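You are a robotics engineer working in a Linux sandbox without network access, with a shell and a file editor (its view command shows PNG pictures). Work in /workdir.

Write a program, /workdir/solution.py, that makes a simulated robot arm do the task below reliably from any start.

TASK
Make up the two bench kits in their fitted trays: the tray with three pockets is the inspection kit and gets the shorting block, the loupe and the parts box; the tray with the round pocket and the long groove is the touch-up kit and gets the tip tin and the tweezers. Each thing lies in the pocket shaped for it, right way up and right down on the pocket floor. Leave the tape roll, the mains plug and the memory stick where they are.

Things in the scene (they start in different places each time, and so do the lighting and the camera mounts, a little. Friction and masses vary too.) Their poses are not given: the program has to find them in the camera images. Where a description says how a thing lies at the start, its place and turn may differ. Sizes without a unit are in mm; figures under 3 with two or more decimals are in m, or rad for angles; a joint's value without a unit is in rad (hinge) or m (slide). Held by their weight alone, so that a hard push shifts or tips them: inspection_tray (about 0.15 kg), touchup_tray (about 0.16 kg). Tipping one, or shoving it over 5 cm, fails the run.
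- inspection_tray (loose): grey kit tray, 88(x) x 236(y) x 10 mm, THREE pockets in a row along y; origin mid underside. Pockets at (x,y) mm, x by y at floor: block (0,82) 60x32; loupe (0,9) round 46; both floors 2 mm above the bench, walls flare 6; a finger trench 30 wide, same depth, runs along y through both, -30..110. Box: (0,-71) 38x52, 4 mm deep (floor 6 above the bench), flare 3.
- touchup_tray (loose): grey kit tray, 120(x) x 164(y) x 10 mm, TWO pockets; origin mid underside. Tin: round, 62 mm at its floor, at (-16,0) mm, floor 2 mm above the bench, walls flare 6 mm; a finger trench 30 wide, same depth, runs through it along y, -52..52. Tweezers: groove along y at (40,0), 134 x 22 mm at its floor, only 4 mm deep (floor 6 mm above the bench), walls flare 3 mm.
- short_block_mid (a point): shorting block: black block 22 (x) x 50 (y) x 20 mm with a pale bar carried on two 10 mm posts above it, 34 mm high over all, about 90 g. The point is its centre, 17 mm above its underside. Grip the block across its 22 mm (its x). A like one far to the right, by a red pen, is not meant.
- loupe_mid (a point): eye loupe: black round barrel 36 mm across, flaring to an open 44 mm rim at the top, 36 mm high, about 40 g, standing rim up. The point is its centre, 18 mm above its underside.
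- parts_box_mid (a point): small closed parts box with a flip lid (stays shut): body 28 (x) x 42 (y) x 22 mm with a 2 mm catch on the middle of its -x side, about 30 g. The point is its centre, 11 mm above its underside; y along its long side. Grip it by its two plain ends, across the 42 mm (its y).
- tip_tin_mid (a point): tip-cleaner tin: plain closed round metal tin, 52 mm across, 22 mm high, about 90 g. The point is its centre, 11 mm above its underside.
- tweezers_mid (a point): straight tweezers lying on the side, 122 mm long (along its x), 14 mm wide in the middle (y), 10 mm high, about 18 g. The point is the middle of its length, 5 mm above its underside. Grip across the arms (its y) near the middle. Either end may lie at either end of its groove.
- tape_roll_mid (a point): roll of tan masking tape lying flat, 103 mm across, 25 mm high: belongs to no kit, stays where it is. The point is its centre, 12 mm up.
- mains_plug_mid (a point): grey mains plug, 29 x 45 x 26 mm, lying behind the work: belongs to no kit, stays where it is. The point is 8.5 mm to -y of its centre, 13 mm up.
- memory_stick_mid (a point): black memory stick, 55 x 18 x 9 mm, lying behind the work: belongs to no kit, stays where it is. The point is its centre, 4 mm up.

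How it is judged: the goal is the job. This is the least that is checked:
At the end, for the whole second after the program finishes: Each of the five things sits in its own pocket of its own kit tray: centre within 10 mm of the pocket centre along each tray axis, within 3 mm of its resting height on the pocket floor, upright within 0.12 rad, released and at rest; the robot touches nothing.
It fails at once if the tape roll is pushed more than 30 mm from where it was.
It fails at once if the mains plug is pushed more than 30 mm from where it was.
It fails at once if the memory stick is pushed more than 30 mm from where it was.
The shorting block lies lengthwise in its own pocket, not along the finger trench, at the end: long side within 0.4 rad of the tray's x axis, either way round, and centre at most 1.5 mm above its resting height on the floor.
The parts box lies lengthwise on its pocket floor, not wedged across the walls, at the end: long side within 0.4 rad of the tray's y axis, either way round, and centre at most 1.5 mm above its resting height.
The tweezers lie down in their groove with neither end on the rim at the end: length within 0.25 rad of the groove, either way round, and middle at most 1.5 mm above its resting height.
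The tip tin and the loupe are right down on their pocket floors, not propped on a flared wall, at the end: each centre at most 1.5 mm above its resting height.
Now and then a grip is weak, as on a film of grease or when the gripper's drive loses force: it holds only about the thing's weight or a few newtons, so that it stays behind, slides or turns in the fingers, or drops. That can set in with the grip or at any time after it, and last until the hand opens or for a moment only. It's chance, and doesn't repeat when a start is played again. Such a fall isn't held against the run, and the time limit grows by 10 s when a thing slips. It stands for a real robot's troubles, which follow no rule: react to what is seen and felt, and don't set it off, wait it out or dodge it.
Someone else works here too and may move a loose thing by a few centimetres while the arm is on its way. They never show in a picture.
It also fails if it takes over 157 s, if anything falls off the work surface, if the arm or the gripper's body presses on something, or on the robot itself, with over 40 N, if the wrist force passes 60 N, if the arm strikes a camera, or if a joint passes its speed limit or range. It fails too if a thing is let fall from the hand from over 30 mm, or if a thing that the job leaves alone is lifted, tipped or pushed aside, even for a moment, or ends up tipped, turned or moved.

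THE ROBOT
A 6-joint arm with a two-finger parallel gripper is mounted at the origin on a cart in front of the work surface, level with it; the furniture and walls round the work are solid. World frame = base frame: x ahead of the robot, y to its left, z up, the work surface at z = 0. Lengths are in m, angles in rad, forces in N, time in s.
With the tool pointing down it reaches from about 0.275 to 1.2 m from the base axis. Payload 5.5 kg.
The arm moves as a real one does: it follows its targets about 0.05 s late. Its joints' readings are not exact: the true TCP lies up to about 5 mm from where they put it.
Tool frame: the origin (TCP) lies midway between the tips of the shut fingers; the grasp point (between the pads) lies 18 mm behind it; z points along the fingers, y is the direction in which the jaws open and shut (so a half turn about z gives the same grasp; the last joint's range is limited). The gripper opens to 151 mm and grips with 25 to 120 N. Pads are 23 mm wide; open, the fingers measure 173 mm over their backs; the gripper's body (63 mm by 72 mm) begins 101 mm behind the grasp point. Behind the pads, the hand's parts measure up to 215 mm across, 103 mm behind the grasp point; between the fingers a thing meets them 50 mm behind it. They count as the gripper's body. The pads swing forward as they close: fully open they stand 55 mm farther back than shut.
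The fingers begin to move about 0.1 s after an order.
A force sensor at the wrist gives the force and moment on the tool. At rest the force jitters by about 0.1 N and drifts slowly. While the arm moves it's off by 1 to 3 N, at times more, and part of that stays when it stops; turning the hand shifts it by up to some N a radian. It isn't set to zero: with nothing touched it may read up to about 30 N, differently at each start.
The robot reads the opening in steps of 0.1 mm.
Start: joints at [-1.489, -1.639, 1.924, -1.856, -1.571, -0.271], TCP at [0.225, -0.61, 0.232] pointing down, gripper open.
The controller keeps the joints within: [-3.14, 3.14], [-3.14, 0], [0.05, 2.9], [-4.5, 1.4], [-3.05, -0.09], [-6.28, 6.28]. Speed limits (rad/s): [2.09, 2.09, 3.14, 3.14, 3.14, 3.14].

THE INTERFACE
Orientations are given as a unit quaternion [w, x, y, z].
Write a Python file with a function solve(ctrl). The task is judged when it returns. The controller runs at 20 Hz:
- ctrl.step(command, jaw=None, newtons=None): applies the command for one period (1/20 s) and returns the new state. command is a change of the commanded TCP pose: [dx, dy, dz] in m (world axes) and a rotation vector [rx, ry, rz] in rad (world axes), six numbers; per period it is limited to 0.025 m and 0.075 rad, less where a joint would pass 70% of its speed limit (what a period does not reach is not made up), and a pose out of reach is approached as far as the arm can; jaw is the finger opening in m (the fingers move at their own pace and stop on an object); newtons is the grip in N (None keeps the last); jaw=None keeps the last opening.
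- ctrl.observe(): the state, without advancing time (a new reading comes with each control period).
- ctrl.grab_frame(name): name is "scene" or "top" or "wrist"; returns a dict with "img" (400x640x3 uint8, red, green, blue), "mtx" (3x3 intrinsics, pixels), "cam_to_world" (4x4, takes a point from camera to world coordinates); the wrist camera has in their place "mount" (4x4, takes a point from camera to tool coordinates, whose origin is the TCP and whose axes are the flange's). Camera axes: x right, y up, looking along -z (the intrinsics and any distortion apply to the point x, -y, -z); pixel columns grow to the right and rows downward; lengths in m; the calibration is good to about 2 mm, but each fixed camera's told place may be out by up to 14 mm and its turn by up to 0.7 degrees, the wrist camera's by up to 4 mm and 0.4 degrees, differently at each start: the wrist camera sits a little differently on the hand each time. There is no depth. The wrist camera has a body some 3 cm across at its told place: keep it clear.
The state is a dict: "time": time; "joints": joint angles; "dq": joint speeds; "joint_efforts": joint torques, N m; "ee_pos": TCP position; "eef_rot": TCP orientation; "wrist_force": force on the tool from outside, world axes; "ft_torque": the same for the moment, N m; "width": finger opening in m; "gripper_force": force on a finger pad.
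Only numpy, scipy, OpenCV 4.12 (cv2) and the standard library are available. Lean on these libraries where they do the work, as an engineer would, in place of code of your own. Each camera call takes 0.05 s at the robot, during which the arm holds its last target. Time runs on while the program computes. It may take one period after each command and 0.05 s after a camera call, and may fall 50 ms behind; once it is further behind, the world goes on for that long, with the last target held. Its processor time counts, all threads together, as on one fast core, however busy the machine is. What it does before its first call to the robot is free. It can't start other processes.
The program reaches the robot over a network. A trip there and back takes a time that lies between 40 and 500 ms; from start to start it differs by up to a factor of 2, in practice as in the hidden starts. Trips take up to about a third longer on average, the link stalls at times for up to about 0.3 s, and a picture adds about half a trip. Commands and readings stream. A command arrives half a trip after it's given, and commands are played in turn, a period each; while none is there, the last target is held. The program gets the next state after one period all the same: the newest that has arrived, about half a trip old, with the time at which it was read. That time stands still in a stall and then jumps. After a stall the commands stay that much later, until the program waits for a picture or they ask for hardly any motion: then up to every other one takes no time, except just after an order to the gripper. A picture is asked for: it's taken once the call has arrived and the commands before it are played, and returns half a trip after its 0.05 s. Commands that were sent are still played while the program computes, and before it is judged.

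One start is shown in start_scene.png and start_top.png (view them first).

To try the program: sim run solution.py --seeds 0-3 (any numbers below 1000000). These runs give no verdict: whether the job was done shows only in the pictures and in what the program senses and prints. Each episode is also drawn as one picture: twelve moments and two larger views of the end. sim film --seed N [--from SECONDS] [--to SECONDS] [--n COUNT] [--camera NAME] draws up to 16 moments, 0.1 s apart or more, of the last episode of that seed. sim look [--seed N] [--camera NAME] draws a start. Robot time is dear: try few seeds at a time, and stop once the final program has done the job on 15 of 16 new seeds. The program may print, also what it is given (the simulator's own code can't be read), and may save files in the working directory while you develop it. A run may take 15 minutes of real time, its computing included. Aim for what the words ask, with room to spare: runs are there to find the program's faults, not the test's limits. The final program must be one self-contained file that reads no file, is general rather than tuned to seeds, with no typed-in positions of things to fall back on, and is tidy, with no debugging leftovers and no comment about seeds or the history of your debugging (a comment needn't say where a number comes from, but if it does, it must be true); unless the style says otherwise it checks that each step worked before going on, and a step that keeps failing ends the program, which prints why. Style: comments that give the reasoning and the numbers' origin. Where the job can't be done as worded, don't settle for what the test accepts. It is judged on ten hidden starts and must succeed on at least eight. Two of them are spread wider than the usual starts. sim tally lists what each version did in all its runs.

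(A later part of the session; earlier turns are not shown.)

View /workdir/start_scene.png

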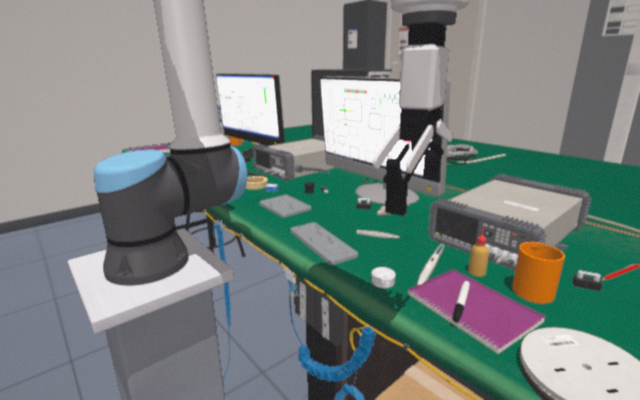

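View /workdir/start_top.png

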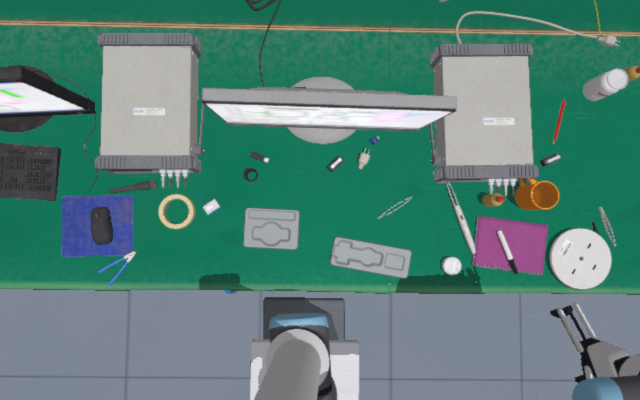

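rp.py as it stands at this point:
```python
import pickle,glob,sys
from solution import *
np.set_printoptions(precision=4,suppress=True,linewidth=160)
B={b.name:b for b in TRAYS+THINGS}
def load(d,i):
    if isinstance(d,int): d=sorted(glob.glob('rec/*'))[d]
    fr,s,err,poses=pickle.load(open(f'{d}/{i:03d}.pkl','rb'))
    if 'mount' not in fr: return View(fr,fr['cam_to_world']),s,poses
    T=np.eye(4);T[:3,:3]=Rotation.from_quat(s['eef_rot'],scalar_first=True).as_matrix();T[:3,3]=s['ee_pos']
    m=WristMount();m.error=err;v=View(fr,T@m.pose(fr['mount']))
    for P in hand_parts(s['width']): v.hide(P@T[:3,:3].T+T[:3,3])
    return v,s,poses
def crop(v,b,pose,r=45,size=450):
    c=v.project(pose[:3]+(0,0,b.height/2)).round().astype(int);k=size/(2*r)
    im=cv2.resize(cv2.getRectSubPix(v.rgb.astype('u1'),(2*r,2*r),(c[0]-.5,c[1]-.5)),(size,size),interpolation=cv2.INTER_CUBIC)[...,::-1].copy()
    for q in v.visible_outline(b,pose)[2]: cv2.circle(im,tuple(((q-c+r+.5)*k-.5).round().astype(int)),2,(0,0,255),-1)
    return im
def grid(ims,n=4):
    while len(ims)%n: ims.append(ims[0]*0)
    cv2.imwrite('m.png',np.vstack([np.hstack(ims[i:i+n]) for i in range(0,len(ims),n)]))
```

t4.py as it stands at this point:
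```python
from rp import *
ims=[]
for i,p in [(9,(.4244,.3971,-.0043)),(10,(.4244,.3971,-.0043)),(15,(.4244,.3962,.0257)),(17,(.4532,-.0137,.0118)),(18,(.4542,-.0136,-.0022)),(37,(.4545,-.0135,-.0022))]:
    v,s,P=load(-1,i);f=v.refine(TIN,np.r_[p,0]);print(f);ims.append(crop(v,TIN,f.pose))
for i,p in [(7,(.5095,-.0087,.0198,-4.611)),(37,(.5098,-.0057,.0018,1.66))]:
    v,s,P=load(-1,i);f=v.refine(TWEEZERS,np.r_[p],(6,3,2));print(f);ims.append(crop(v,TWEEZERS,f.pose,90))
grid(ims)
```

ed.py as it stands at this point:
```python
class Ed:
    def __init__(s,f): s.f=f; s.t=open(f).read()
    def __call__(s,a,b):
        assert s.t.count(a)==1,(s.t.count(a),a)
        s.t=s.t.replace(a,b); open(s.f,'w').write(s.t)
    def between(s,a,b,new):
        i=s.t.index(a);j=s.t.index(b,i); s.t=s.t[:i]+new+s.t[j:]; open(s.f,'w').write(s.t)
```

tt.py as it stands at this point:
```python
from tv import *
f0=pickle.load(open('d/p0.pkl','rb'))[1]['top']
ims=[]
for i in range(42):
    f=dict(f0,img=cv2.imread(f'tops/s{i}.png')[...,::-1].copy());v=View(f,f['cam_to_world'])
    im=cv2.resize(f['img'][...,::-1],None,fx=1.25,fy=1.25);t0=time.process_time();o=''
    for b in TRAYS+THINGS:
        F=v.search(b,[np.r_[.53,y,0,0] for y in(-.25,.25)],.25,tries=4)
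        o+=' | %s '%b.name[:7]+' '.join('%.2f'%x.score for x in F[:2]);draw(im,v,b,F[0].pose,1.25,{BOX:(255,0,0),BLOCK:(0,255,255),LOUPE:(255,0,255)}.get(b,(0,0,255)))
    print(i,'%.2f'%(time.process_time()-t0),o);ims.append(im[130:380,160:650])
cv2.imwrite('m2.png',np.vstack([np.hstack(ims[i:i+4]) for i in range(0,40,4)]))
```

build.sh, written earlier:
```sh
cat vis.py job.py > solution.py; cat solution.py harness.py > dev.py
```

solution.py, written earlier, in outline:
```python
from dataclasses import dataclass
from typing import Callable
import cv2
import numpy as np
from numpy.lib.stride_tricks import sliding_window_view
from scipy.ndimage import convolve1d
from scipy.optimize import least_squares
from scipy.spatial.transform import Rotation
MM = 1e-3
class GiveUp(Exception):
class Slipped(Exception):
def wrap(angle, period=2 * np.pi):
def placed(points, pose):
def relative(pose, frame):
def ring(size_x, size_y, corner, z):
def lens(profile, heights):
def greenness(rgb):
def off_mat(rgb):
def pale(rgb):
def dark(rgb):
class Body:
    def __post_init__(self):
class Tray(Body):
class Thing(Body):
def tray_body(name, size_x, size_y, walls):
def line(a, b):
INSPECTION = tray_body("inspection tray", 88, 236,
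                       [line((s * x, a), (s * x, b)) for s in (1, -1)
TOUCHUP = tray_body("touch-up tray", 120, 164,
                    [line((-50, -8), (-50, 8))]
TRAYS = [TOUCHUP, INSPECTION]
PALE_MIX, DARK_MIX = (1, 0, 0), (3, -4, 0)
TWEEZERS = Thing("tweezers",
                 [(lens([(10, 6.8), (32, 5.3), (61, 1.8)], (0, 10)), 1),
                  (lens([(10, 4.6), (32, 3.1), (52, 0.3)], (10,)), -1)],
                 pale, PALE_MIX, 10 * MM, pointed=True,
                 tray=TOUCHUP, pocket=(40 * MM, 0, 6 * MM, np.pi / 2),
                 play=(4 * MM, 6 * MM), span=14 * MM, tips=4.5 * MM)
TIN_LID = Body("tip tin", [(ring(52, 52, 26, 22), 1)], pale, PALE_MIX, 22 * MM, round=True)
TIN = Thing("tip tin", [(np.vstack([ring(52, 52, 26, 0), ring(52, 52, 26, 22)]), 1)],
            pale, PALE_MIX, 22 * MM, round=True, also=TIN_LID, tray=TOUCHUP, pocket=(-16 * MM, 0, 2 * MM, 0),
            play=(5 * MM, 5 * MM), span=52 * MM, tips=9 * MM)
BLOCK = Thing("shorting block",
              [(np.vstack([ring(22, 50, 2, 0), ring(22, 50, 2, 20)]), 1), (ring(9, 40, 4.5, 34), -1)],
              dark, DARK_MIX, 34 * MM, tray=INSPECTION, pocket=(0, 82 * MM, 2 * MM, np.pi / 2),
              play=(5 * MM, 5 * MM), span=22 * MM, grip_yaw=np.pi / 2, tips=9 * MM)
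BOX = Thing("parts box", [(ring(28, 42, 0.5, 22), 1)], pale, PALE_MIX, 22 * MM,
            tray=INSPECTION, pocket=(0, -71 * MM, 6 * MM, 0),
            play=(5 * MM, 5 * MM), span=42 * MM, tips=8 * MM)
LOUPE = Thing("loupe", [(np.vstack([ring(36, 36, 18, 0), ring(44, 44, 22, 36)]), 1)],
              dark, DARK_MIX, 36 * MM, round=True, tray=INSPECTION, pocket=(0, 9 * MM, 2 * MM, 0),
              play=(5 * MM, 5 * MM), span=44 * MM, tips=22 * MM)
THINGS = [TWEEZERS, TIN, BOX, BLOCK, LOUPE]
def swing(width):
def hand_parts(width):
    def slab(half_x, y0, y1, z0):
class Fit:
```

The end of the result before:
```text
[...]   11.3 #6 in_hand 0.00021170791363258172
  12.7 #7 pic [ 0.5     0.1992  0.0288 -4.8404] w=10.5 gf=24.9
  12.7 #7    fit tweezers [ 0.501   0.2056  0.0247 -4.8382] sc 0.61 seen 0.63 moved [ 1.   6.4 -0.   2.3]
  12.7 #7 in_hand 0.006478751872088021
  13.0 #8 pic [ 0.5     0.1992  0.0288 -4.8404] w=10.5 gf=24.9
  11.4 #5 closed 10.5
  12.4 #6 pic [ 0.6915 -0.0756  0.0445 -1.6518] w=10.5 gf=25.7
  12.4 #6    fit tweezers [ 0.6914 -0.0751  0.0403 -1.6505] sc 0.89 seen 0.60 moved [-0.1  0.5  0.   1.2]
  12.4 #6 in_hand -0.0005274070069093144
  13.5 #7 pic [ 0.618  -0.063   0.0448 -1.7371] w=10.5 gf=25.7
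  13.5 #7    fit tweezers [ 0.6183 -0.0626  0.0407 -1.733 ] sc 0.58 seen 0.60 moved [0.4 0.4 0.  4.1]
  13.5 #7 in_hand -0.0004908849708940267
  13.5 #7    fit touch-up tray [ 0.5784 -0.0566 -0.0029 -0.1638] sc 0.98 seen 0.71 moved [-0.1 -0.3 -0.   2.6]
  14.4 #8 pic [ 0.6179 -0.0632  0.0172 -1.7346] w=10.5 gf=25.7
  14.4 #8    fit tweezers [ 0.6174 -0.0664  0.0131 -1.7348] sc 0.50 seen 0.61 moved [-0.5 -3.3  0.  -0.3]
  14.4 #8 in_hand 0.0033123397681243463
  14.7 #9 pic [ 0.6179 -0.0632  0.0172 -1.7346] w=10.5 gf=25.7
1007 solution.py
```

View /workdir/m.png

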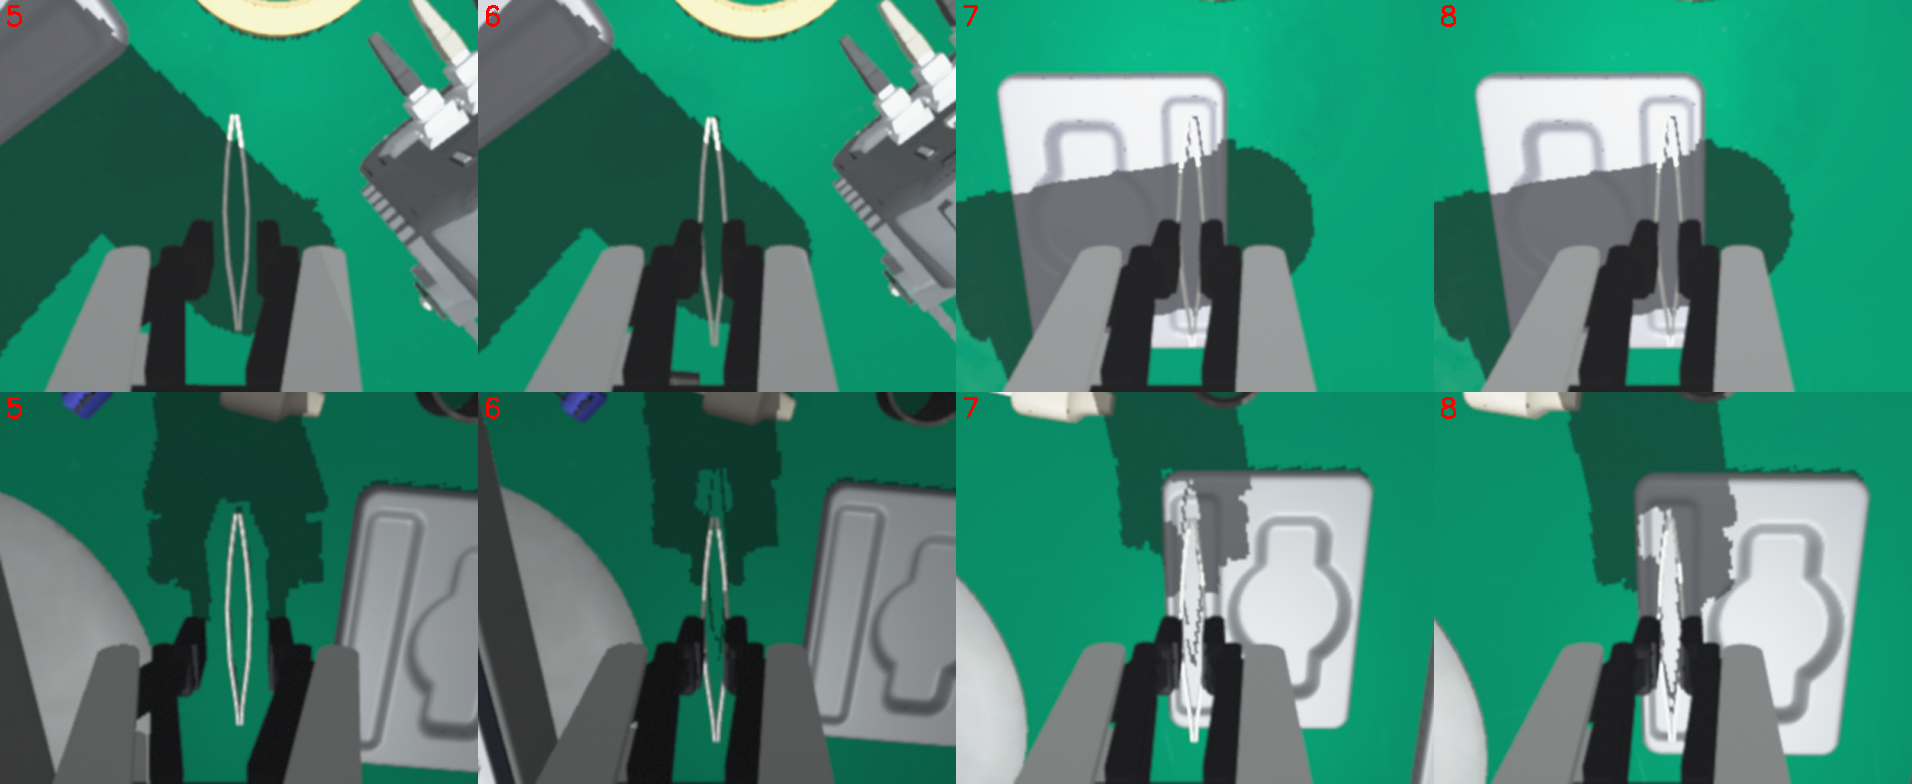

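```bash
cd /workdir; cat > t4.py <<'E'
from rp import *
import solution as S
def pale2(rgb):
    r=rgb[...,0]
    return np.log(np.maximum(r,20)+20)+np.maximum(r-205,0)/120
for fig in (pale,pale2):
  TWEEZERS.figure=fig;ims=[]
  for d,i,p in [(-2,7,(.5,.1992,.0247,-4.8404)),(-1,7,(.618,-.063,.0407,-1.7371)),(-1,8,(.6179,-.0632,.0131,-1.7346)),(-3,7,(.5094,-.0087,.0198,-4.6108))]:
    v,s,P=load(d,i);p=np.array(p);o=[]
    for r in [(6,3,2),(2,2)]:
        f=v.refine(TWEEZERS,p,r);o+=[relative(f.pose,p)[0]*1e3,f.score]
    print(np.array(o),[round(float(v.rate(TWEEZERS,np.r_[placed(np.r_[x*MM,0,0],p),p[3]]).score),2) for x in (-9,-6,-3,0,3,6,9)]);ims.append(crop(v,TWEEZERS,f.pose,90))
grid(ims)
E
python3 t4.py
```

```text
[6.4552 0.6122 6.3139 0.6108] [0.09, 0.19, 0.35, 0.49, 0.56, 0.6, 0.53]
[ 0.5143  0.5678 -0.5708  0.5828] [0.08, 0.31, 0.48, 0.54, 0.49, 0.44, 0.41]
[3.2746 0.5067 3.1187 0.5055] [0.12, 0.3, 0.48, 0.47, 0.51, 0.39, 0.28]
[-1.6331  0.7899 -0.7188  0.7663] [0.63, 0.77, 0.8, 0.74, 0.58, 0.31, 0.12]
[-6.8522  0.3536  6.0982  0.648 ] [0.09, 0.19, 0.36, 0.53, 0.6, 0.65, 0.55]
[-0.3203  0.6316 -0.5375  0.6303] [0.07, 0.35, 0.53, 0.59, 0.54, 0.48, 0.45]
[ 3.3049  0.583  -0.8714  0.5858] [0.11, 0.34, 0.55, 0.57, 0.58, 0.45, 0.31]
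[-1.6255  0.8334 -0.7217  0.8155] [0.67, 0.79, 0.83, 0.79, 0.62, 0.34, 0.13]
```

```bash
cd /workdir; python3 - <<'E'
from ed import Ed
r=Ed('vis.py')
r('''    """The mat and the box's blue body have hardly any red; the offset hides shadows on them."""
    return np.log(np.maximum(rgb[..., 0], 20) + 20)''','''    """The mat and the box's blue body have hardly any red; the offset hides shadows on them.
    Highlights are stretched, since the camera squeezes a lit tray and a white thing together."""
    return np.log(np.maximum(rgb[..., 0], 20) + 20) + np.maximum(rgb[..., 0] - 205, 0) / 120''')
r=Ed('job.py')
r("""        if fit.merit < (0.45 if hint""","""        if self.seated(thing, before):
            # White on a lit tray is faint and fits may wander, so where a thing was set down
            # counts unless some other pose is clearly better.
            kept = view.refine(thing, before, ())
            if kept.merit > max(0.35, fit.merit - CLEARLY):
                self.poses[thing] = fit.pose if self.seated(thing, fit.pose) else before
                return True
        if fit.merit < (0.45 if hint""")
r("CREEP = 4 * MM ","CLEARLY = 0.15    # faint outlines scored up to 0.12 higher at a wrong pose than at the true one\nCREEP = 4 * MM ")
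r("""        view.hide(placed(thing.parts[0][0], fit.pose))
        if fit.score < 0.4 or not self.holding():
            return None
        return (relative(fit.pose, hand) - grip)[0]""","""        moved = fit.score > view.refine(thing, expected, ()).score + CLEARLY
        view.hide(placed(thing.parts[0][0], fit.pose))
        if not self.holding():
            return None
        return (relative(fit.pose, hand) - grip)[0] if moved else 0.0""")
E
sh build.sh; cat > t4.py <<'E'
from rp import *
for d,ids in [(-3,(2,3)),(-2,(2,3)),(-1,(2,3))]:
  P=load(d,4)[2]
  for i in ids:
    v=load(d,i)[0];o=[]
    for t in THINGS:
        T=P[t.tray.name];p=np.r_[placed(np.array(t.pocket[:3]),T),T[3]+t.pocket[3]]
        F=v.search(t,[p],.03);o.append((t.name,round(float(v.refine(t,p,()).merit),2),round(float(F[0].merit),2) if F else 0))
    print(o)
E
python3 t4.py; time sim run dev.py --seeds 1-4
```

```text
[('tweezers', 0.1, 0.42), ('tip tin', 0.09, 0.29), ('parts box', 0.09, 0.47), ('shorting block', -0.0, 0.42), ('loupe', 0.03, 0.24)]
[('tweezers', 0.02, 0.21), ('tip tin', -0.01, 0), ('parts box', 0.01, 0.46), ('shorting block', -0.01, 0.41), ('loupe', -0.01, 0.3)]
[('tweezers', 0.11, 0.32), ('tip tin', 0.1, 0.3), ('parts box', 0.46, 0.48), ('shorting block', -0.01, 0.21), ('loupe', 0.06, 0.28)]
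[('tweezers', 0.05, 0.3), ('tip tin', 0.02, 0.21), ('parts box', 0.0, 0.46), ('shorting block', 0.12, 0.29), ('loupe', 0.23, 0.19)]
[('tweezers', 0.14, 0.41), ('tip tin', 0.14, 0.3), ('parts box', 0.0, 0.37), ('shorting block', 0.0, 0.36), ('loupe', 0.0, 0.3)]
[('tweezers', -0.0, 0), ('tip tin', 0.05, 0.4), ('parts box', 0.05, 0.46), ('shorting block', 0.0, 0.41), ('loupe', -0.02, 0.29)]
seed 1: ran (66.07 s, 0.84 s of it while the program computed)
  peaks (forces smoothed over 0.04 s; joint_speed as a share of its limit): {'wrist_N': 21.65, 'joint_speed': 0.65}
  printed:
    /workdir/rec/1799227061_f69124e5
    heights [-3.4157 -3.5197] shift [  9.6468 -17.6029] mount [ 0.2274  3.2607 -1.5259 -3.0483]
      14.7 s  tweezers: floor felt +0.7 mm from its expected height
      16.6 s  tweezers: in its pocket, -0.0, -0.2 mm and +0.00 rad off centre
      27.2 s  tip tin: floor felt +0.9 mm from its expected height
      29.1 s  tip tin: in its pocket, +0.8, +0.0 mm and +0.00 rad off centre
      37.8 s  parts box: floor felt +6.1 mm from its expected height
      39.6 s  parts box: in its pocket, +0.9, -0.4 mm and -0.01 rad off centre
      47.8 s  shorting block: floor felt +1.7 mm from its expected height
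      49.6 s  shorting block: in its pocket, +0.2, -0.2 mm and +0.01 rad off centre
      60.6 s  loupe: floor felt +1.2 mm from its expected height
      62.4 s  loupe: in its pocket, -0.3, -0.6 mm and +0.00 rad off centre
      64.6 s  both kits are made up
seed 2: ran (69.58 s, 1.78 s of it while the program computed)
  peaks (forces smoothed over 0.04 s; joint_speed as a share of its limit): {'wrist_N': 13.38, 'joint_speed': 0.52}; upsets: ['short_block was moved 19 mm at 3.1 s']
  printed:
    /workdir/rec/1799227060_05cef962
    heights [-2.9882 -3.0741] shift [-10.6708  -2.6104] mount [ 1.6614 -0.4823 -2.758   3.5856]
      15.9 s  tweezers: floor felt +2.1 mm from its expected height
      17.9 s  tweezers: in its pocket, +0.3, +1.2 mm and -0.04 rad off centre
      28.3 s  tip tin: floor felt +0.5 mm from its expected height
      30.2 s  tip tin: in its pocket, +0.1, +0.4 mm and +0.00 rad off centre
      39.3 s  parts box: floor felt +0.5 mm from its expected height
      41.2 s  parts box: in its pocket, -0.2, +0.6 mm and -0.01 rad off centre
      52.5 s  shorting block: floor felt +1.2 mm from its expected height
      54.4 s  shorting block: in its pocket, +1.0, -0.1 mm and -0.00 rad off centre
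      64.1 s  loupe: floor felt +1.2 mm from its expected height
      66.0 s  loupe: in its pocket, +0.4, -0.3 mm and +0.00 rad off centre
      68.1 s  both kits are made up
seed 3: ran (64.96 s, 0.72 s of it while the program computed)
  peaks (forces smoothed over 0.04 s; joint_speed as a share of its limit): {'wrist_N': 17.51, 'joint_speed': 0.58}; upsets: ['short_block was moved 25 mm at 4.2 s']
  printed:
    /workdir/rec/1799227058_d76fc0b2
    heights [-3.5496 -4.4125] shift [ 0.5383 12.0685] mount [-1.7083  0.5714 -0.5569 -3.7248]
      13.9 s  tweezers: floor felt +1.5 mm from its expected height
      16.0 s  tweezers: in its pocket, -0.1, -0.9 mm and -0.00 rad off centre
      26.3 s  tip tin: floor felt +1.9 mm from its expected height
      28.2 s  tip tin: in its pocket, +0.4, -0.3 mm and +0.00 rad off centre
      37.2 s  parts box: floor felt +0.9 mm from its expected height
      39.0 s  parts box: in its pocket, +0.3, -0.4 mm and +0.00 rad off centre
      50.7 s  shorting block: floor felt +1.1 mm from its expected height
      52.6 s  shorting block: in its pocket, +0.1, -0.3 mm and +0.00 rad off centre
      59.5 s  loupe: floor felt +1.0 mm from its expected height
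      61.3 s  loupe: in its pocket, +0.0, -0.5 mm and +0.00 rad off centre
      63.5 s  both kits are made up
seed 4: ran (79.19 s, 0.81 s of it while the program computed)
  peaks (forces smoothed over 0.04 s; joint_speed as a share of its limit): {'wrist_N': 22.35, 'joint_speed': 0.61}
  printed:
    /workdir/rec/1799227059_7b2af9a7
    heights [-3.8686 -4.305 ] shift [10.916  -5.1833] mount [-1.762   0.5166 -5.4114 -4.2187]
      16.9 s  tweezers: floor felt +0.9 mm from its expected height
      19.0 s  tweezers: in its pocket, -0.3, -0.6 mm and -0.00 rad off centre
      29.1 s  tip tin: floor felt +1.6 mm from its expected height
      31.1 s  tip tin: in its pocket, +0.4, -0.0 mm and +0.00 rad off centre
      39.8 s  parts box: floor felt +1.1 mm from its expected height
      41.8 s  parts box: in its pocket, +0.3, +0.1 mm and -0.00 rad off centre
      47.2 s  shorting block: slipped on lifting
      52.4 s  shorting block: slipped on lifting
      61.4 s  shorting block: floor felt +0.8 mm from its expected height
      63.4 s  shorting block: in its pocket, +0.1, -0.2 mm and +0.00 rad off centre
      73.1 s  loupe: floor felt +1.1 mm from its expected height
      75.2 s  loupe: in its pocket, +0.4, -0.2 mm and +0.00 rad off centre
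      77.7 s  both kits are made up
seed 1 drawn, picture: /workdir/pics/film_13_1.png
seed 2 drawn, picture: /workdir/pics/film_13_2.png
seed 3 drawn, picture: /workdir/pics/film_13_3.png
seed 4 drawn, picture: /workdir/pics/film_13_4.png
4 run

real	5m44.067s
user	0m0.054s
sys	0m0.015s
```

```bash
cd /workdir; grep -A22 'closed 41' rec/1799227061_f69124e5/log.txt | grep -v 'fit insp'; grep -B3 -A32 'closed 20' rec/1799227059_7b2af9a7/log.txt | head -50; for d in $(ls -d rec/* | tail -4); do grep -m1 -B1 'feel' $d/log.txt; done
cat > ends.py <<'E'
import sys,cv2,numpy as np
ims=[]
for f in sys.argv[1:]:
    im=cv2.imread(f)[675:]; a=im[:300,100:500]; b=cv2.resize(im[140:340,690:1090],None,fx=1.5,fy=1.5,interpolation=cv2.INTER_CUBIC)
    ims.append(cv2.putText((255*(np.hstack([a,b])/255)**.7).astype('u1'),f[5:],(5,20),0,.7,(0,255,255),2))
while len(ims)%2: ims.append(ims[0]*0)
cv2.imwrite('m2.png',np.vstack([np.hstack(ims[i:i+2]) for i in range(0,len(ims),2)]))
E
python3 ends.py pics/film_13_*
```

View /workdir/m2.png

```text
  32.4 #16 closed 41.3
  33.3 #17 pic [ 0.5003  0.26    0.0315 -3.1508] w=41.3 gf=26.0
  33.3 #17    fit parts box [ 0.5001  0.2601  0.0265 -3.1543] sc 0.99 seen 0.53 moved [-0.3  0.  -0.  -3.5]
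  33.3 #17    fit parts box [ 0.5003  0.26    0.0265 -3.1508] sc 0.98 seen 0.53 moved [0. 0. 0. 0.]
  33.3 #17 in_hand 0.0
  36.6 #18 pic [ 0.442  -0.1906  0.0316 -2.9521] w=41.3 gf=26.0
  36.6 #18    fit parts box [ 0.4418 -0.1906  0.0265 -2.9576] sc 0.81 seen 0.53 moved [-0.2 -0.  -0.  -5.5]
  36.6 #18    fit parts box [ 0.442  -0.1906  0.0265 -2.9521] sc 0.78 seen 0.53 moved [0. 0. 0. 0.]
  36.6 #18 in_hand 0.0
  37.3 #19 pic [ 0.4412 -0.1892  0.0176 -2.953 ] w=40.7 gf=31.3
  37.3 #19    fit parts box [ 0.44   -0.1894  0.0126 -2.9584] sc 0.85 seen 0.53 moved [-1.2 -0.2 -0.  -5.3]
  37.3 #19    fit parts box [ 0.4412 -0.1892  0.0126 -2.953 ] sc 0.35 seen 0.53 moved [0. 0. 0. 0.]
  37.3 #19 in_hand 0.001206331111353345
  37.8 #19 feel 0.01371824440286706 lowest (np.float64(0.0036410589719279365),)
  37.8 #19 SAY parts box: floor felt +6.1 mm from its expected height
  39.6 #20 pic [ 0.4419 -0.189   0.0715 -2.9526] w=60.0 gf=0.0
  39.6 #20    fit parts box [ 0.4425 -0.1897  0.0026  0.182 ] sc 0.88 seen 1.00 moved [ 1.  -0.2  0.  -6.6]
  39.6 #20    fit parts box [ 0.4425 -0.1897  0.0026  0.1821] sc 0.88 seen 1.00 moved [0.  0.  0.  0.1]
  39.6 #20    fit parts box [ 0.4415 -0.1895  0.0026  0.1887] sc 0.78 seen 1.00 moved [0. 0. 0. 0.]
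  39.6 #20 SAY parts box: in its pocket, +0.9, -0.4 mm and -0.01 rad off centre
  44.7 #22 pic [ 0.4398  0.4489  0.0399 -2.9781] w=40.0 gf=0.0
  44.7 #22    fit shorting block [ 0.4397  0.4491 -0.0041 -1.4064] sc 0.90 seen 1.00 moved [-0.1  0.2 -0.   0.9]
  44.7 #22    fit shorting block [ 0.4397  0.4491 -0.0041 -1.4064] sc 0.90 seen 1.00 moved [ 0.  0. -0.  0.]
  46.0 #22 closed 20.3
  46.9 #23 pic [ 0.4397  0.4491  0.028  -2.9772] w=2.9 gf=8.2
  46.9 #23    fit shorting block [ 0.4356  0.4485  0.0198 -4.5935] sc 0.72 seen 0.27 moved [ -4.1  -0.6  -0.  -45.5]
  46.9 #23    fit shorting block [ 0.4397  0.4491  0.0198 -4.548 ] sc 0.35 seen 0.19 moved [0. 0. 0. 0.]
  46.9 #23 in_hand None
  47.2 #24 pic [ 0.4397  0.4491  0.028  -2.9772] w=2.9 gf=8.2
  47.2 #24 SAY shorting block: slipped on lifting
  48.9 #25 pic [ 0.4397  0.4491  0.0709 -2.9772] w=40.0 gf=0.0
  48.9 #25    fit shorting block [ 0.4406  0.4492 -0.0041 -1.4066] sc 0.91 seen 1.00 moved [ 1.   0.1 -0.  -0.3]
  48.9 #25    fit shorting block [ 0.4406  0.4492 -0.0041 -1.4065] sc 0.91 seen 1.00 moved [-0.  -0.  -0.   0.1]
  49.9 #26 pic [ 0.4406  0.4492  0.0399 -2.9773] w=40.0 gf=0.0
  49.9 #26    fit shorting block [ 0.4405  0.4491 -0.0041 -1.4061] sc 0.90 seen 1.00 moved [-0.1 -0.  -0.   0.4]
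  49.9 #26    fit shorting block [ 0.4405  0.4491 -0.0041 -1.4062] sc 0.90 seen 1.00 moved [-0.  -0.  -0.  -0.1]
  51.1 #26 closed 20.3
  52.1 #27 pic [ 0.4405  0.4491  0.028  -2.977 ] w=3.1 gf=7.5
  52.1 #27    fit shorting block [ 0.4364  0.4485  0.0198 -4.5938] sc 0.72 seen 0.27 moved [ -4.1  -0.6  -0.  -46. ]
  52.1 #27    fit shorting block [ 0.4405  0.4491  0.0198 -4.5478] sc 0.35 seen 0.19 moved [0. 0. 0. 0.]
  52.1 #27 in_hand None
  52.4 #28 pic [ 0.4405  0.4491  0.028  -2.977 ] w=3.1 gf=7.6
  52.4 #28 SAY shorting block: slipped on lifting
  54.0 #29 pic [ 0.4405  0.4491  0.0709 -2.977 ] w=40.0 gf=0.0
  54.0 #29    fit shorting block [ 0.4415  0.4491 -0.0041 -1.4083] sc 0.91 seen 1.00 moved [ 0.9  0.  -0.  -2.2]
  54.0 #29    fit shorting block [ 0.4415  0.4491 -0.0041 -1.4084] sc 0.91 seen 1.00 moved [ 0.  -0.  -0.  -0.1]
  55.0 #30 pic [ 0.4415  0.4491  0.0399 -2.9792] w=40.0 gf=0.0
  55.0 #30    fit shorting block [ 0.4414  0.4491 -0.0041 -1.4086] sc 0.90 seen 1.00 moved [-0.1 -0.  -0.  -0.1]
  55.0 #30    fit shorting block [ 0.4414  0.4491 -0.0041 -1.4086] sc 0.90 seen 1.00 moved [-0.  0. -0. -0.]
  56.3 #30 closed 20.3
  57.3 #31 pic [ 0.4414  0.4491  0.028  -2.9794] w=20.3 gf=25.9
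  57.3 #31    fit shorting block [ 0.441   0.449   0.0198 -4.5442] sc 0.83 seen 0.65 moved [-0.4 -0.1 -0.   6. ]
  57.3 #31    fit shorting block [ 0.4414  0.4491  0.0198 -4.5502] sc 0.81 seen 0.64 moved [0. 0. 0. 0.]
  57.3 #31 in_hand 0.0
  59.6 #32 pic [ 0.5972  0.1878  0.0279 -3.2993] w=20.3 gf=25.9
  59.6 #32    fit shorting block [ 0.5972  0.1877  0.0197 -4.8653] sc 0.85 seen 0.64 moved [ 0.  -0.1  0.   4.8]
  59.6 #32    fit shorting block [ 0.5972  0.1878  0.0197 -4.8701] sc 0.86 seen 0.64 moved [0. 0. 0. 0.]
  59.6 #32 in_hand 0.0
  59.6 #32    fit inspection tray [ 0.5851  0.1062 -0.0043 -0.1567] sc 0.99 seen 0.74 moved [ 0.8 -0.6  0.   1. ]
  61.4 #32 feel 0.006710508439409225 lowest (np.float64(0.001864115721790953),)
  61.4 #32 SAY shorting block: floor felt +0.8 mm from its expected height
  63.4 #33 pic [ 0.5979  0.1872  0.0707 -3.2983] w=40.0 gf=0.0
  63.4 #33    fit inspection tray [ 0.5855  0.1062 -0.0043 -0.1572] sc 0.99 seen 0.79 moved [ 0.4 -0.   0.  -0.5]
  63.4 #33    fit shorting block [ 0.5983  0.187  -0.0023  1.4149] sc 0.93 seen 1.00 moved [ 0.  -0.2 -0.   1.3]
  63.4 #33    fit shorting block [ 0.5983  0.187  -0.0023  1.4149] sc 0.93 seen 1.00 moved [ 0.  -0.  -0.   0.1]
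  63.4 #33    fit shorting block [ 0.5983  0.1872 -0.0023  1.4136] sc 0.93 seen 1.00 moved [0. 0. 0. 0.]
  63.4 #33 SAY shorting block: in its pocket, +0.1, -0.2 mm and +0.00 rad off centre
  65.0 #34 pic [ 0.58   -0.1134  0.0711 -3.2988] w=62.1 gf=0.0
  65.0 #34    fit loupe [ 0.5833 -0.1141 -0.004   0.    ] sc 0.95 seen 1.00 moved [ 3.3 -0.7 -0.   0. ]
  65.0 #34    fit loupe [ 0.5833 -0.1141 -0.0039  0.    ] sc 0.95 seen 1.00 moved [-0.  0. -0.  0.]
   6.9 #5    fit tweezers [ 0.6334  0.25   -0.0042 -0.7052] sc 0.93 seen 0.99 moved [-0.  0.  0.  0.]
   8.7 #5 feel -0.004775587452099137 lowest (np.float64(-0.01205853482266815),)
   8.2 #5    fit tweezers [ 0.4279 -0.3545 -0.0039 -1.0733] sc 0.92 seen 1.00 moved [-0.  -0.  -0.  -0.3]
  10.1 #5 feel -0.005107756575363911 lowest (np.float64(-0.012667897949157854),)
   8.4 #5    fit tweezers [ 0.6915 -0.0755 -0.003   1.4903] sc 0.94 seen 1.00 moved [-0.   0.  -0.   0.1]
  10.8 #5 feel -0.005724301942332404 lowest (np.float64(-0.011722066983695635),)
   7.2 #5    fit tweezers [ 0.5784 -0.1298 -0.0034 -1.1021] sc 0.96 seen 0.94 moved [ 0. -0.  0.  0.]
   9.1 #5 feel -0.005280914710183708 lowest (np.float64(-0.012158885383068516),)
```

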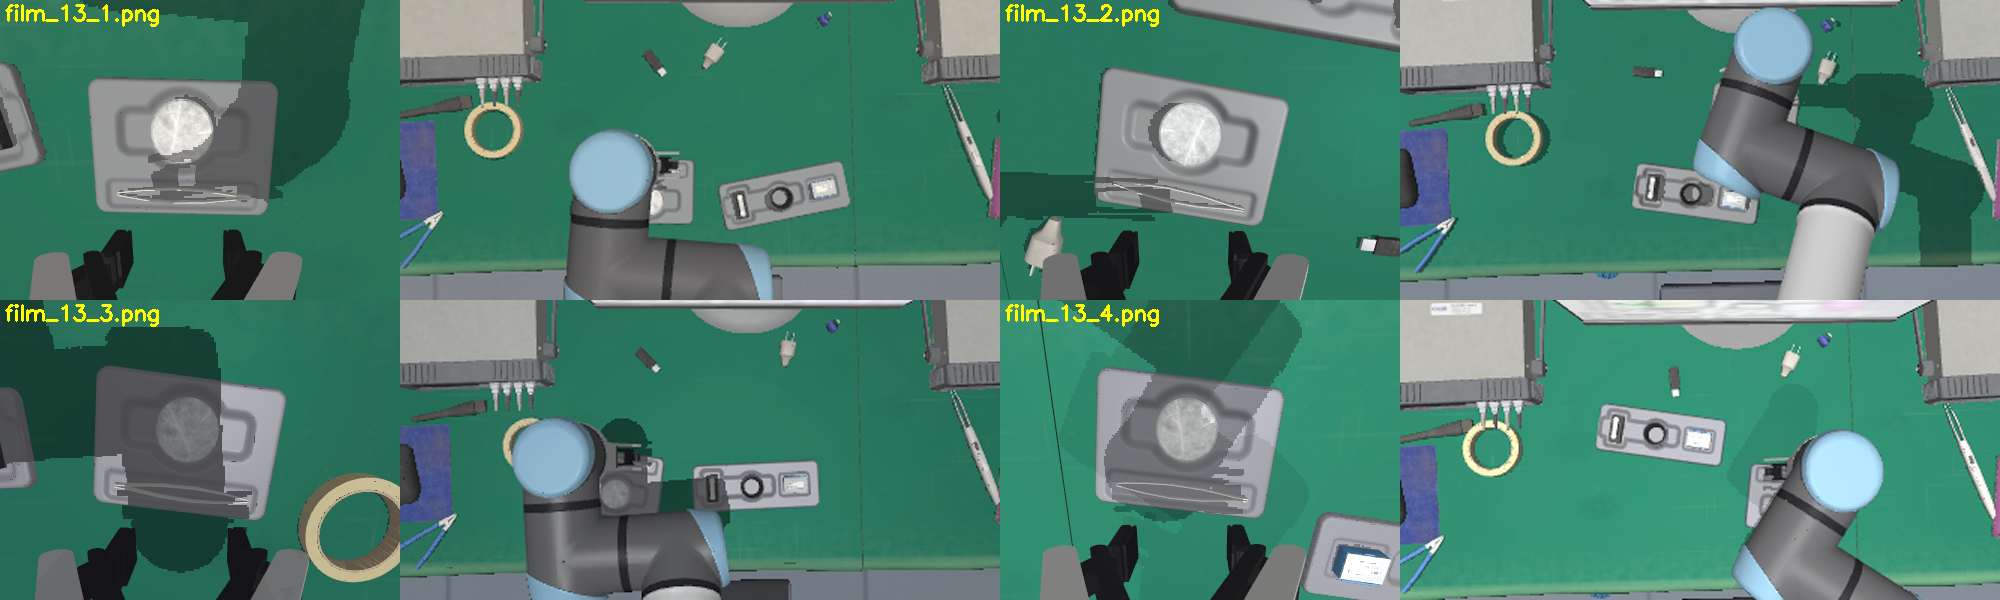

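```bash
cd /workdir; python3 - <<'E'
from ed import Ed
r=Ed('vis.py')
r("THINGS = [TWEEZERS, TIN, BOX, BLOCK, LOUPE]","""# Tall things first, so that the others can be carried low; the tweezers before the tin, which
# would leave the fingers only 4 mm of room.
THINGS = [BLOCK, LOUPE, BOX, TWEEZERS, TIN]""")
r("grip_yaw=np.pi / 2, tips=9 * MM","grip_yaw=np.pi / 2, tips=10 * MM")
r=Ed('job.py')
r("""        if arm.state["width"] > 4 * MM:
""","""        if arm.state["width"] > 1 * MM:  # caught by its bar, the block leaves only 3 mm
""")
r("""            arm.feel_down(rest - 2 * MM, patience=6)
            arm.open(thing.span + 12 * MM)
""","""            arm.feel_down(rest - 2 * MM, patience=4)
        arm.open(thing.span + 12 * MM)
""")
r("max(0.35, fit.merit - CLEARLY)","max(0.35 if thing is TWEEZERS else 0.5, fit.merit - CLEARLY)")
r("""    def height_map(self, without):
""","""    def height_map(self, without, wary=False):
        \"\"\"Heights above the bench.  `wary` allows for a tall thing having been moved 30 mm.\"\"\"
""")
r("""                cv2.fillConvexPoly(heights, footprint(body, pose),
                                   pose[2] - self.bench(pose) + body.height)
""","""                shape, top = footprint(body, pose), pose[2] - self.bench(pose) + body.height
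                cv2.fillConvexPoly(heights, shape, top)
                if wary and body.height > 24 * MM and not self.seated(body, pose):
                    cv2.polylines(heights, [shape], True, top, int(2 * 30 * MM / CELL))
""")
r("cv2.dilate(self.height_map(thing)[::2, ::2],","cv2.dilate(self.height_map(thing, wary=True)[::2, ::2],")
r("""            for waypoint in waypoints:
                waypoint[2] = self.bench(waypoint) + highest + HOVER + doubt + depth""","""            # Should it drop on the mat, the fingertips pass over it instead of knocking it down.
            clear = max(highest + HOVER + doubt + depth, thing.height + 3 * MM)
            for waypoint in waypoints:
                waypoint[2] = self.bench(waypoint) + clear""")
r("for attempt in range(6):","for attempt in range(TRIES + 1):")
r("attempt == 5:","attempt == TRIES:")
r("after five tries","after {TRIES} tries")
r("CREEP = 4 * MM ","TRIES = 6\nCREEP = 4 * MM ")
E
cat > drop.py <<'E'
_rng=np.random.default_rng();_D={'left':None,'done':set(),'open':0}
_mv=Arm.move;_st=Arm.step;_pl=Job.place
def _place(self,thing,*a,**k):
    _D['thing']=thing; return _pl(self,thing,*a,**k)
def _move(self,w,speed=TRAVEL,alarm=None):
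    if alarm and speed==CARRY and _D['thing'] not in _D['done']:
        _D['done'].add(_D['thing']);L=np.linalg.norm((w[-1]-self.target)[:2]);_D['left']=int(L/speed/PERIOD*_rng.uniform(.35,1.0))+1
    return _mv(self,w,speed,alarm)
def _step(self,*a):
    if _D['left'] is not None:
        _D['left']-=1
        if _D['left']==0: _D['open']=3;_D['left']=None;print('   forced drop',_D['thing'].name,self.target)
    if _D['open']:
        _D['open']-=1;self.jaw=_D['thing'].span+.004
        if _D['open']==0: _st(self,*a);self.jaw=0.0;return
    _st(self,*a)
Arm.move=_move;Arm.step=_step;Job.place=_place
E
echo 'cat dev.py drop.py > devdrop.py' >> build.sh; sh build.sh
cat > tt.py <<'E'
from rp import *
f0=pickle.load(open('d/p0.pkl','rb'))[1]['top']
for i in range(42):
    f=dict(f0,img=cv2.imread(f'tops/s{i}.png')[...,::-1].copy());v=View(f,f['cam_to_world']);o=''
    for b in TRAYS+[TIN, BOX, LOUPE, BLOCK, TWEEZERS]:
        F=v.search(b,[np.r_[.53,y,0,0] for y in(-.22,.27)],.25,tries=4);p=F[0].pose
        r=[x.score for x in F if np.linalg.norm(x.pose[:2]-p[:2])>.03]+[0]
        o+=' | %s %.2f %.2f'%(b.name[:5],F[0].score,r[0])
        if b in TRAYS: o+=' flip %.3f'%np.diff([np.log(sample(v.rgb,v.project(placed(b.walls,q))[None])+1).mean() for q in (p,p+(0,0,0,np.pi))])[0]
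        v.hide(placed(b.parts[0][0],p))
    print(i,o)
E
OMP_NUM_THREADS=1 python3 tt.py; time sim run devdrop.py --seeds 6-8
```

```text
0  | touch 0.99 0.45 flip 0.217 | inspe 0.99 0.61 flip 0.208 | tip t 0.97 0.77 | parts 0.97 0.69 | loupe 0.97 0.62 | short 0.91 0.52 | tweez 0.71 0.42
1  | touch 0.99 0.46 flip 0.181 | inspe 0.99 0.37 flip 0.201 | tip t 0.97 0.82 | parts 0.96 0.70 | loupe 0.98 0.65 | short 0.93 0.58 | tweez 0.59 0.43
2  | touch 0.99 0.46 flip 0.230 | inspe 0.99 0.35 flip 0.219 | tip t 0.98 0.80 | parts 0.95 0.69 | loupe 0.97 0.70 | short 0.84 0.44 | tweez 0.63 0.45
3  | touch 0.99 0.44 flip 0.303 | inspe 0.99 0.68 flip 0.302 | tip t 0.98 0.79 | parts 0.96 0.69 | loupe 0.99 0.62 | short 0.77 0.48 | tweez 0.67 0.46
4  | touch 0.99 0.48 flip 0.289 | inspe 0.99 0.59 flip 0.274 | tip t 0.98 0.86 | parts 0.95 0.72 | loupe 0.98 0.58 | short 0.75 0.58 | tweez 0.70 0.57
5  | touch 0.99 0.50 flip 0.293 | inspe 0.99 0.38 flip 0.288 | tip t 0.98 0.77 | parts 0.96 0.69 | loupe 0.98 0.66 | short 0.83 0.58 | tweez 0.66 0.42
6  | touch 0.99 0.57 flip 0.220 | inspe 0.99 0.36 flip 0.252 | tip t 0.98 0.75 | parts 0.96 0.69 | loupe 0.98 0.66 | short 0.93 0.52 | tweez 0.59 0.45
7  | touch 0.99 0.45 flip 0.307 | inspe 0.99 0.57 flip 0.268 | tip t 0.97 0.48 | parts 0.96 0.70 | loupe 0.96 0.61 | short 0.95 0.60 | tweez 0.66 0.36
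8  | touch 0.99 0.44 flip 0.284 | inspe 0.99 0.55 flip 0.278 | tip t 0.98 0.82 | parts 0.96 0.70 | loupe 0.96 0.63 | short 0.95 0.51 | tweez 0.68 0.50
9  | touch 0.99 0.45 flip 0.215 | inspe 0.99 0.72 flip 0.262 | tip t 0.97 0.80 | parts 0.96 0.68 | loupe 0.96 0.67 | short 0.94 0.45 | tweez 0.64 0.47
10  | touch 0.99 0.44 flip 0.249 | inspe 0.99 0.46 flip 0.242 | tip t 0.98 0.68 | parts 0.96 0.67 | loupe 0.91 0.52 | short 0.90 0.44 | tweez 0.69 0.47
11  | touch 0.98 0.44 flip 0.134 | inspe 0.99 0.36 flip 0.187 | tip t 0.99 0.80 | parts 0.96 0.72 | loupe 0.98 0.72 | short 0.94 0.46 | tweez 0.67 0.44
12  | touch 0.99 0.45 flip 0.264 | inspe 0.99 0.29 flip 0.294 | tip t 0.95 0.77 | parts 0.95 0.69 | loupe 0.98 0.60 | short 0.91 0.53 | tweez 0.65 0.50
13  | touch 0.99 0.46 flip 0.251 | inspe 0.99 0.69 flip 0.272 | tip t 0.97 0.75 | parts 0.95 0.69 | loupe 0.98 0.60 | short 0.96 0.39 | tweez 0.58 0.52
14  | touch 0.99 0.45 flip 0.287 | inspe 0.99 0.53 flip 0.293 | tip t 0.98 0.81 | parts 0.96 0.69 | loupe 0.97 0.57 | short 0.94 0.57 | tweez 0.66 0.52
15  | touch 0.99 0.47 flip 0.329 | inspe 0.99 0.71 flip 0.320 | tip t 0.97 0.80 | parts 0.97 0.72 | loupe 0.98 0.54 | short 0.89 0.53 | tweez 0.67 0.53
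16  | touch 0.99 0.44 flip 0.208 | inspe 0.99 0.38 flip 0.227 | tip t 0.99 0.82 | parts 0.95 0.72 | loupe 0.96 0.58 | short 0.91 0.53 | tweez 0.67 0.45
17  | touch 0.99 0.46 flip 0.241 | inspe 0.99 0.55 flip 0.260 | tip t 0.97 0.75 | parts 0.97 0.71 | loupe 0.97 0.56 | short 0.94 0.44 | tweez 0.62 0.41
18  | touch 0.99 0.44 flip 0.243 | inspe 0.99 0.54 flip 0.201 | tip t 0.96 0.75 | parts 0.96 0.68 | loupe 0.98 0.59 | short 0.96 0.45 | tweez 0.60 0.39
19  | touch 0.98 0.44 flip 0.279 | inspe 0.99 0.64 flip 0.333 | tip t 0.97 0.68 | parts 0.95 0.69 | loupe 0.98 0.60 | short 0.92 0.49 | tweez 0.57 0.46
20  | touch 0.99 0.49 flip 0.478 | inspe 0.98 0.44 flip 0.295 | tip t 0.94 0.78 | parts 0.95 0.68 | loupe 0.98 0.65 | short 0.91 0.51 | tweez 0.61 0.43
21  | touch 0.99 0.47 flip 0.208 | inspe 0.99 0.37 flip 0.249 | tip t 0.95 0.53 | parts 0.95 0.71 | loupe 0.94 0.61 | short 0.88 0.51 | tweez 0.56 0.44
22  | touch 0.99 0.47 flip 0.310 | inspe 0.99 0.69 flip 0.277 | tip t 0.99 0.80 | parts 0.96 0.70 | loupe 0.98 0.65 | short 0.90 0.54 | tweez 0.68 0.41
23  | touch 0.99 0.48 flip 0.292 | inspe 0.99 0.37 flip 0.103 | tip t 0.98 0.72 | parts 0.95 0.69 | loupe 0.98 0.56 | short 0.94 0.53 | tweez 0.66 0.51
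24  | touch 0.99 0.54 flip 0.245 | inspe 0.99 0.61 flip 0.249 | tip t 0.98 0.75 | parts 0.97 0.69 | loupe 0.96 0.57 | short 0.94 0.58 | tweez 0.63 0.40
25  | touch 0.99 0.48 flip 0.052 | inspe 0.98 0.36 flip 0.181 | tip t 0.97 0.74 | parts 0.95 0.67 | loupe 0.98 0.60 | short 0.91 0.50 | tweez 0.68 0.50
26  | touch 0.99 0.46 flip 0.326 | inspe 0.99 0.37 flip 0.167 | tip t 0.95 0.82 | parts 0.96 0.68 | loupe 0.96 0.61 | short 0.94 0.49 | tweez 0.58 0.45
27  | touch 0.99 0.44 flip 0.173 | inspe 0.99 0.51 flip 0.223 | tip t 0.95 0.73 | parts 0.96 0.65 | loupe 0.94 0.60 | short 0.94 0.47 | tweez 0.68 0.45
28  | touch 0.99 0.46 flip 0.261 | inspe 0.99 0.44 flip 0.275 | tip t 0.98 0.82 | parts 0.96 0.70 | loupe 0.98 0.64 | short 0.93 0.48 | tweez 0.64 0.49
29  | touch 0.99 0.44 flip 0.243 | inspe 0.99 0.36 flip 0.229 | tip t 0.98 0.82 | parts 0.96 0.70 | loupe 0.98 0.59 | short 0.88 0.45 | tweez 0.59 0.51
30  | touch 0.99 0.45 flip 0.186 | inspe 0.99 0.36 flip 0.212 | tip t 0.98 0.51 | parts 0.94 0.68 | loupe 0.98 0.74 | short 0.84 0.60 | tweez 0.60 0.45
31  | touch 0.99 0.46 flip 0.284 | inspe 0.99 0.36 flip 0.314 | tip t 0.96 0.79 | parts 0.96 0.71 | loupe 0.92 0.61 | short 0.81 0.51 | tweez 0.71 0.46
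32  | touch 0.99 0.48 flip 0.304 | inspe 0.99 0.51 flip 0.268 | tip t 0.97 0.78 | parts 0.97 0.67 | loupe 0.98 0.48 | short 0.88 0.55 | tweez 0.71 0.48
33  | touch 0.99 0.45 flip 0.213 | inspe 0.99 0.37 flip 0.227 | tip t 0.99 0.49 | parts 0.95 0.68 | loupe 0.97 0.75 | short 0.90 0.54 | tweez 0.61 0.48
34  | touch 0.99 0.48 flip 0.286 | inspe 0.99 0.50 flip 0.290 | tip t 0.99 0.73 | parts 0.96 0.73 | loupe 0.96 0.60 | short 0.95 0.46 | tweez 0.67 0.51
35  | touch 0.99 0.46 flip 0.319 | inspe 0.99 0.37 flip 0.220 | tip t 0.94 0.73 | parts 0.95 0.69 | loupe 0.98 0.62 | short 0.96 0.53 | tweez 0.61 0.50
36  | touch 0.99 0.45 flip 0.226 | inspe 0.99 0.37 flip 0.233 | tip t 0.98 0.75 | parts 0.96 0.69 | loupe 0.97 0.60 | short 0.95 0.54 | tweez 0.71 0.50
37  | touch 0.99 0.45 flip 0.279 | inspe 0.99 0.58 flip 0.254 | tip t 0.98 0.79 | parts 0.96 0.68 | loupe 0.93 0.62 | short 0.91 0.54 | tweez 0.66 0.39
38  | touch 0.99 0.46 flip 0.311 | inspe 0.99 0.57 flip 0.282 | tip t 0.98 0.80 | parts 0.96 0.68 | loupe 0.98 0.59 | short 0.85 0.51 | tweez 0.61 0.41
39  | touch 0.99 0.45 flip 0.292 | inspe 0.99 0.57 flip 0.334 | tip t 0.99 0.83 | parts 0.95 0.70 | loupe 0.98 0.62 | short 0.95 0.54 | tweez 0.68 0.47
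40  | touch 0.99 0.48 flip 0.403 | inspe 0.99 0.52 flip 0.291 | tip t 0.99 0.72 | parts 0.95 0.71 | loupe 0.97 0.54 | short 0.83 0.53 | tweez 0.60 0.51
41  | touch 0.99 0.46 flip 0.262 | inspe 0.99 0.37 flip 0.265 | tip t 0.98 0.81 | parts 0.96 0.68 | loupe 0.95 0.64 | short 0.83 0.51 | tweez 0.55 0.40
seed 6: ran (23.42 s, 1.55 s of it while the program computed)
  peaks (forces smoothed over 0.04 s; joint_speed as a share of its limit): {'wrist_N': 8.13, 'joint_speed': 0.6}
  printed:
    /workdir/rec/1799227529_47f649ef
    heights [-3.8877 -3.5053] shift [1.3198 6.5845] mount [-1.2609 -0.6049  0.595  -2.8352]
       forced drop shorting block [ 0.5431  0.1257  0.0335 -4.3045]
      12.0 s  shorting block: dropped on the way
      13.8 s  shorting block: not where expected, looking from higher up
      15.5 s  shorting block: still not seen, asking the top camera
      22.0 s  stopped: the shorting block cannot be found lying right way up
seed 7: ran (43.3 s, 1.31 s of it while the program computed)
  peaks (forces smoothed over 0.04 s; joint_speed as a share of its limit): {'wrist_N': 9.58, 'joint_speed': 0.6}
  printed:
    /workdir/rec/1799227529_d5cad59d
    heights [-3.5267 -4.2408] shift [-3.1701  1.9272] mount [-0.9501  1.4231 -1.3056 -2.9264]
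       forced drop shorting block [ 0.511  -0.0693  0.0334 -3.7661]
      16.2 s  shorting block: dropped on the way
      24.9 s  shorting block: floor felt +4.0 mm from its expected height
      26.9 s  shorting block: in its pocket, +0.2, -0.2 mm and +0.01 rad off centre
       forced drop loupe [ 0.4283 -0.1655  0.0392 -3.2859]
      34.9 s  loupe: dropped on the way
      36.4 s  loupe: not where expected, looking from higher up
      38.0 s  loupe: still not seen, asking the top camera
      41.9 s  stopped: the loupe cannot be found lying right way up
seed 8: stopped at 22.25 s: the force at the wrist passed 60 N (22.25 s, 1.55 s of it while the program computed)
  peaks (forces smoothed over 0.04 s; joint_speed as a share of its limit): {'wrist_N': 79.38, 'joint_speed': 0.59}; upsets: ['short_block was moved 16 mm at 3.6 s']
  printed:
    /workdir/rec/1799227529_1fa4c880
    heights [-3.9592 -4.3716] shift [0.2306 6.9896] mount [-0.5184  1.325  -0.9967  4.3813]
       forced drop shorting block [ 0.5394  0.1847  0.0327 -2.6173]
      14.4 s  shorting block: dropped on the way
      15.9 s  shorting block: not where expected, looking from higher up
      17.6 s  shorting block: still not seen, asking the top camera
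seed 6 drawn, picture: /workdir/pics/film_16_6.png
seed 7 drawn, picture: /workdir/pics/film_16_7.png
seed 8 drawn, picture: /workdir/pics/film_16_8.png
3 run

real	2m39.168s
user	0m0.024s
sys	0m0.017s
```

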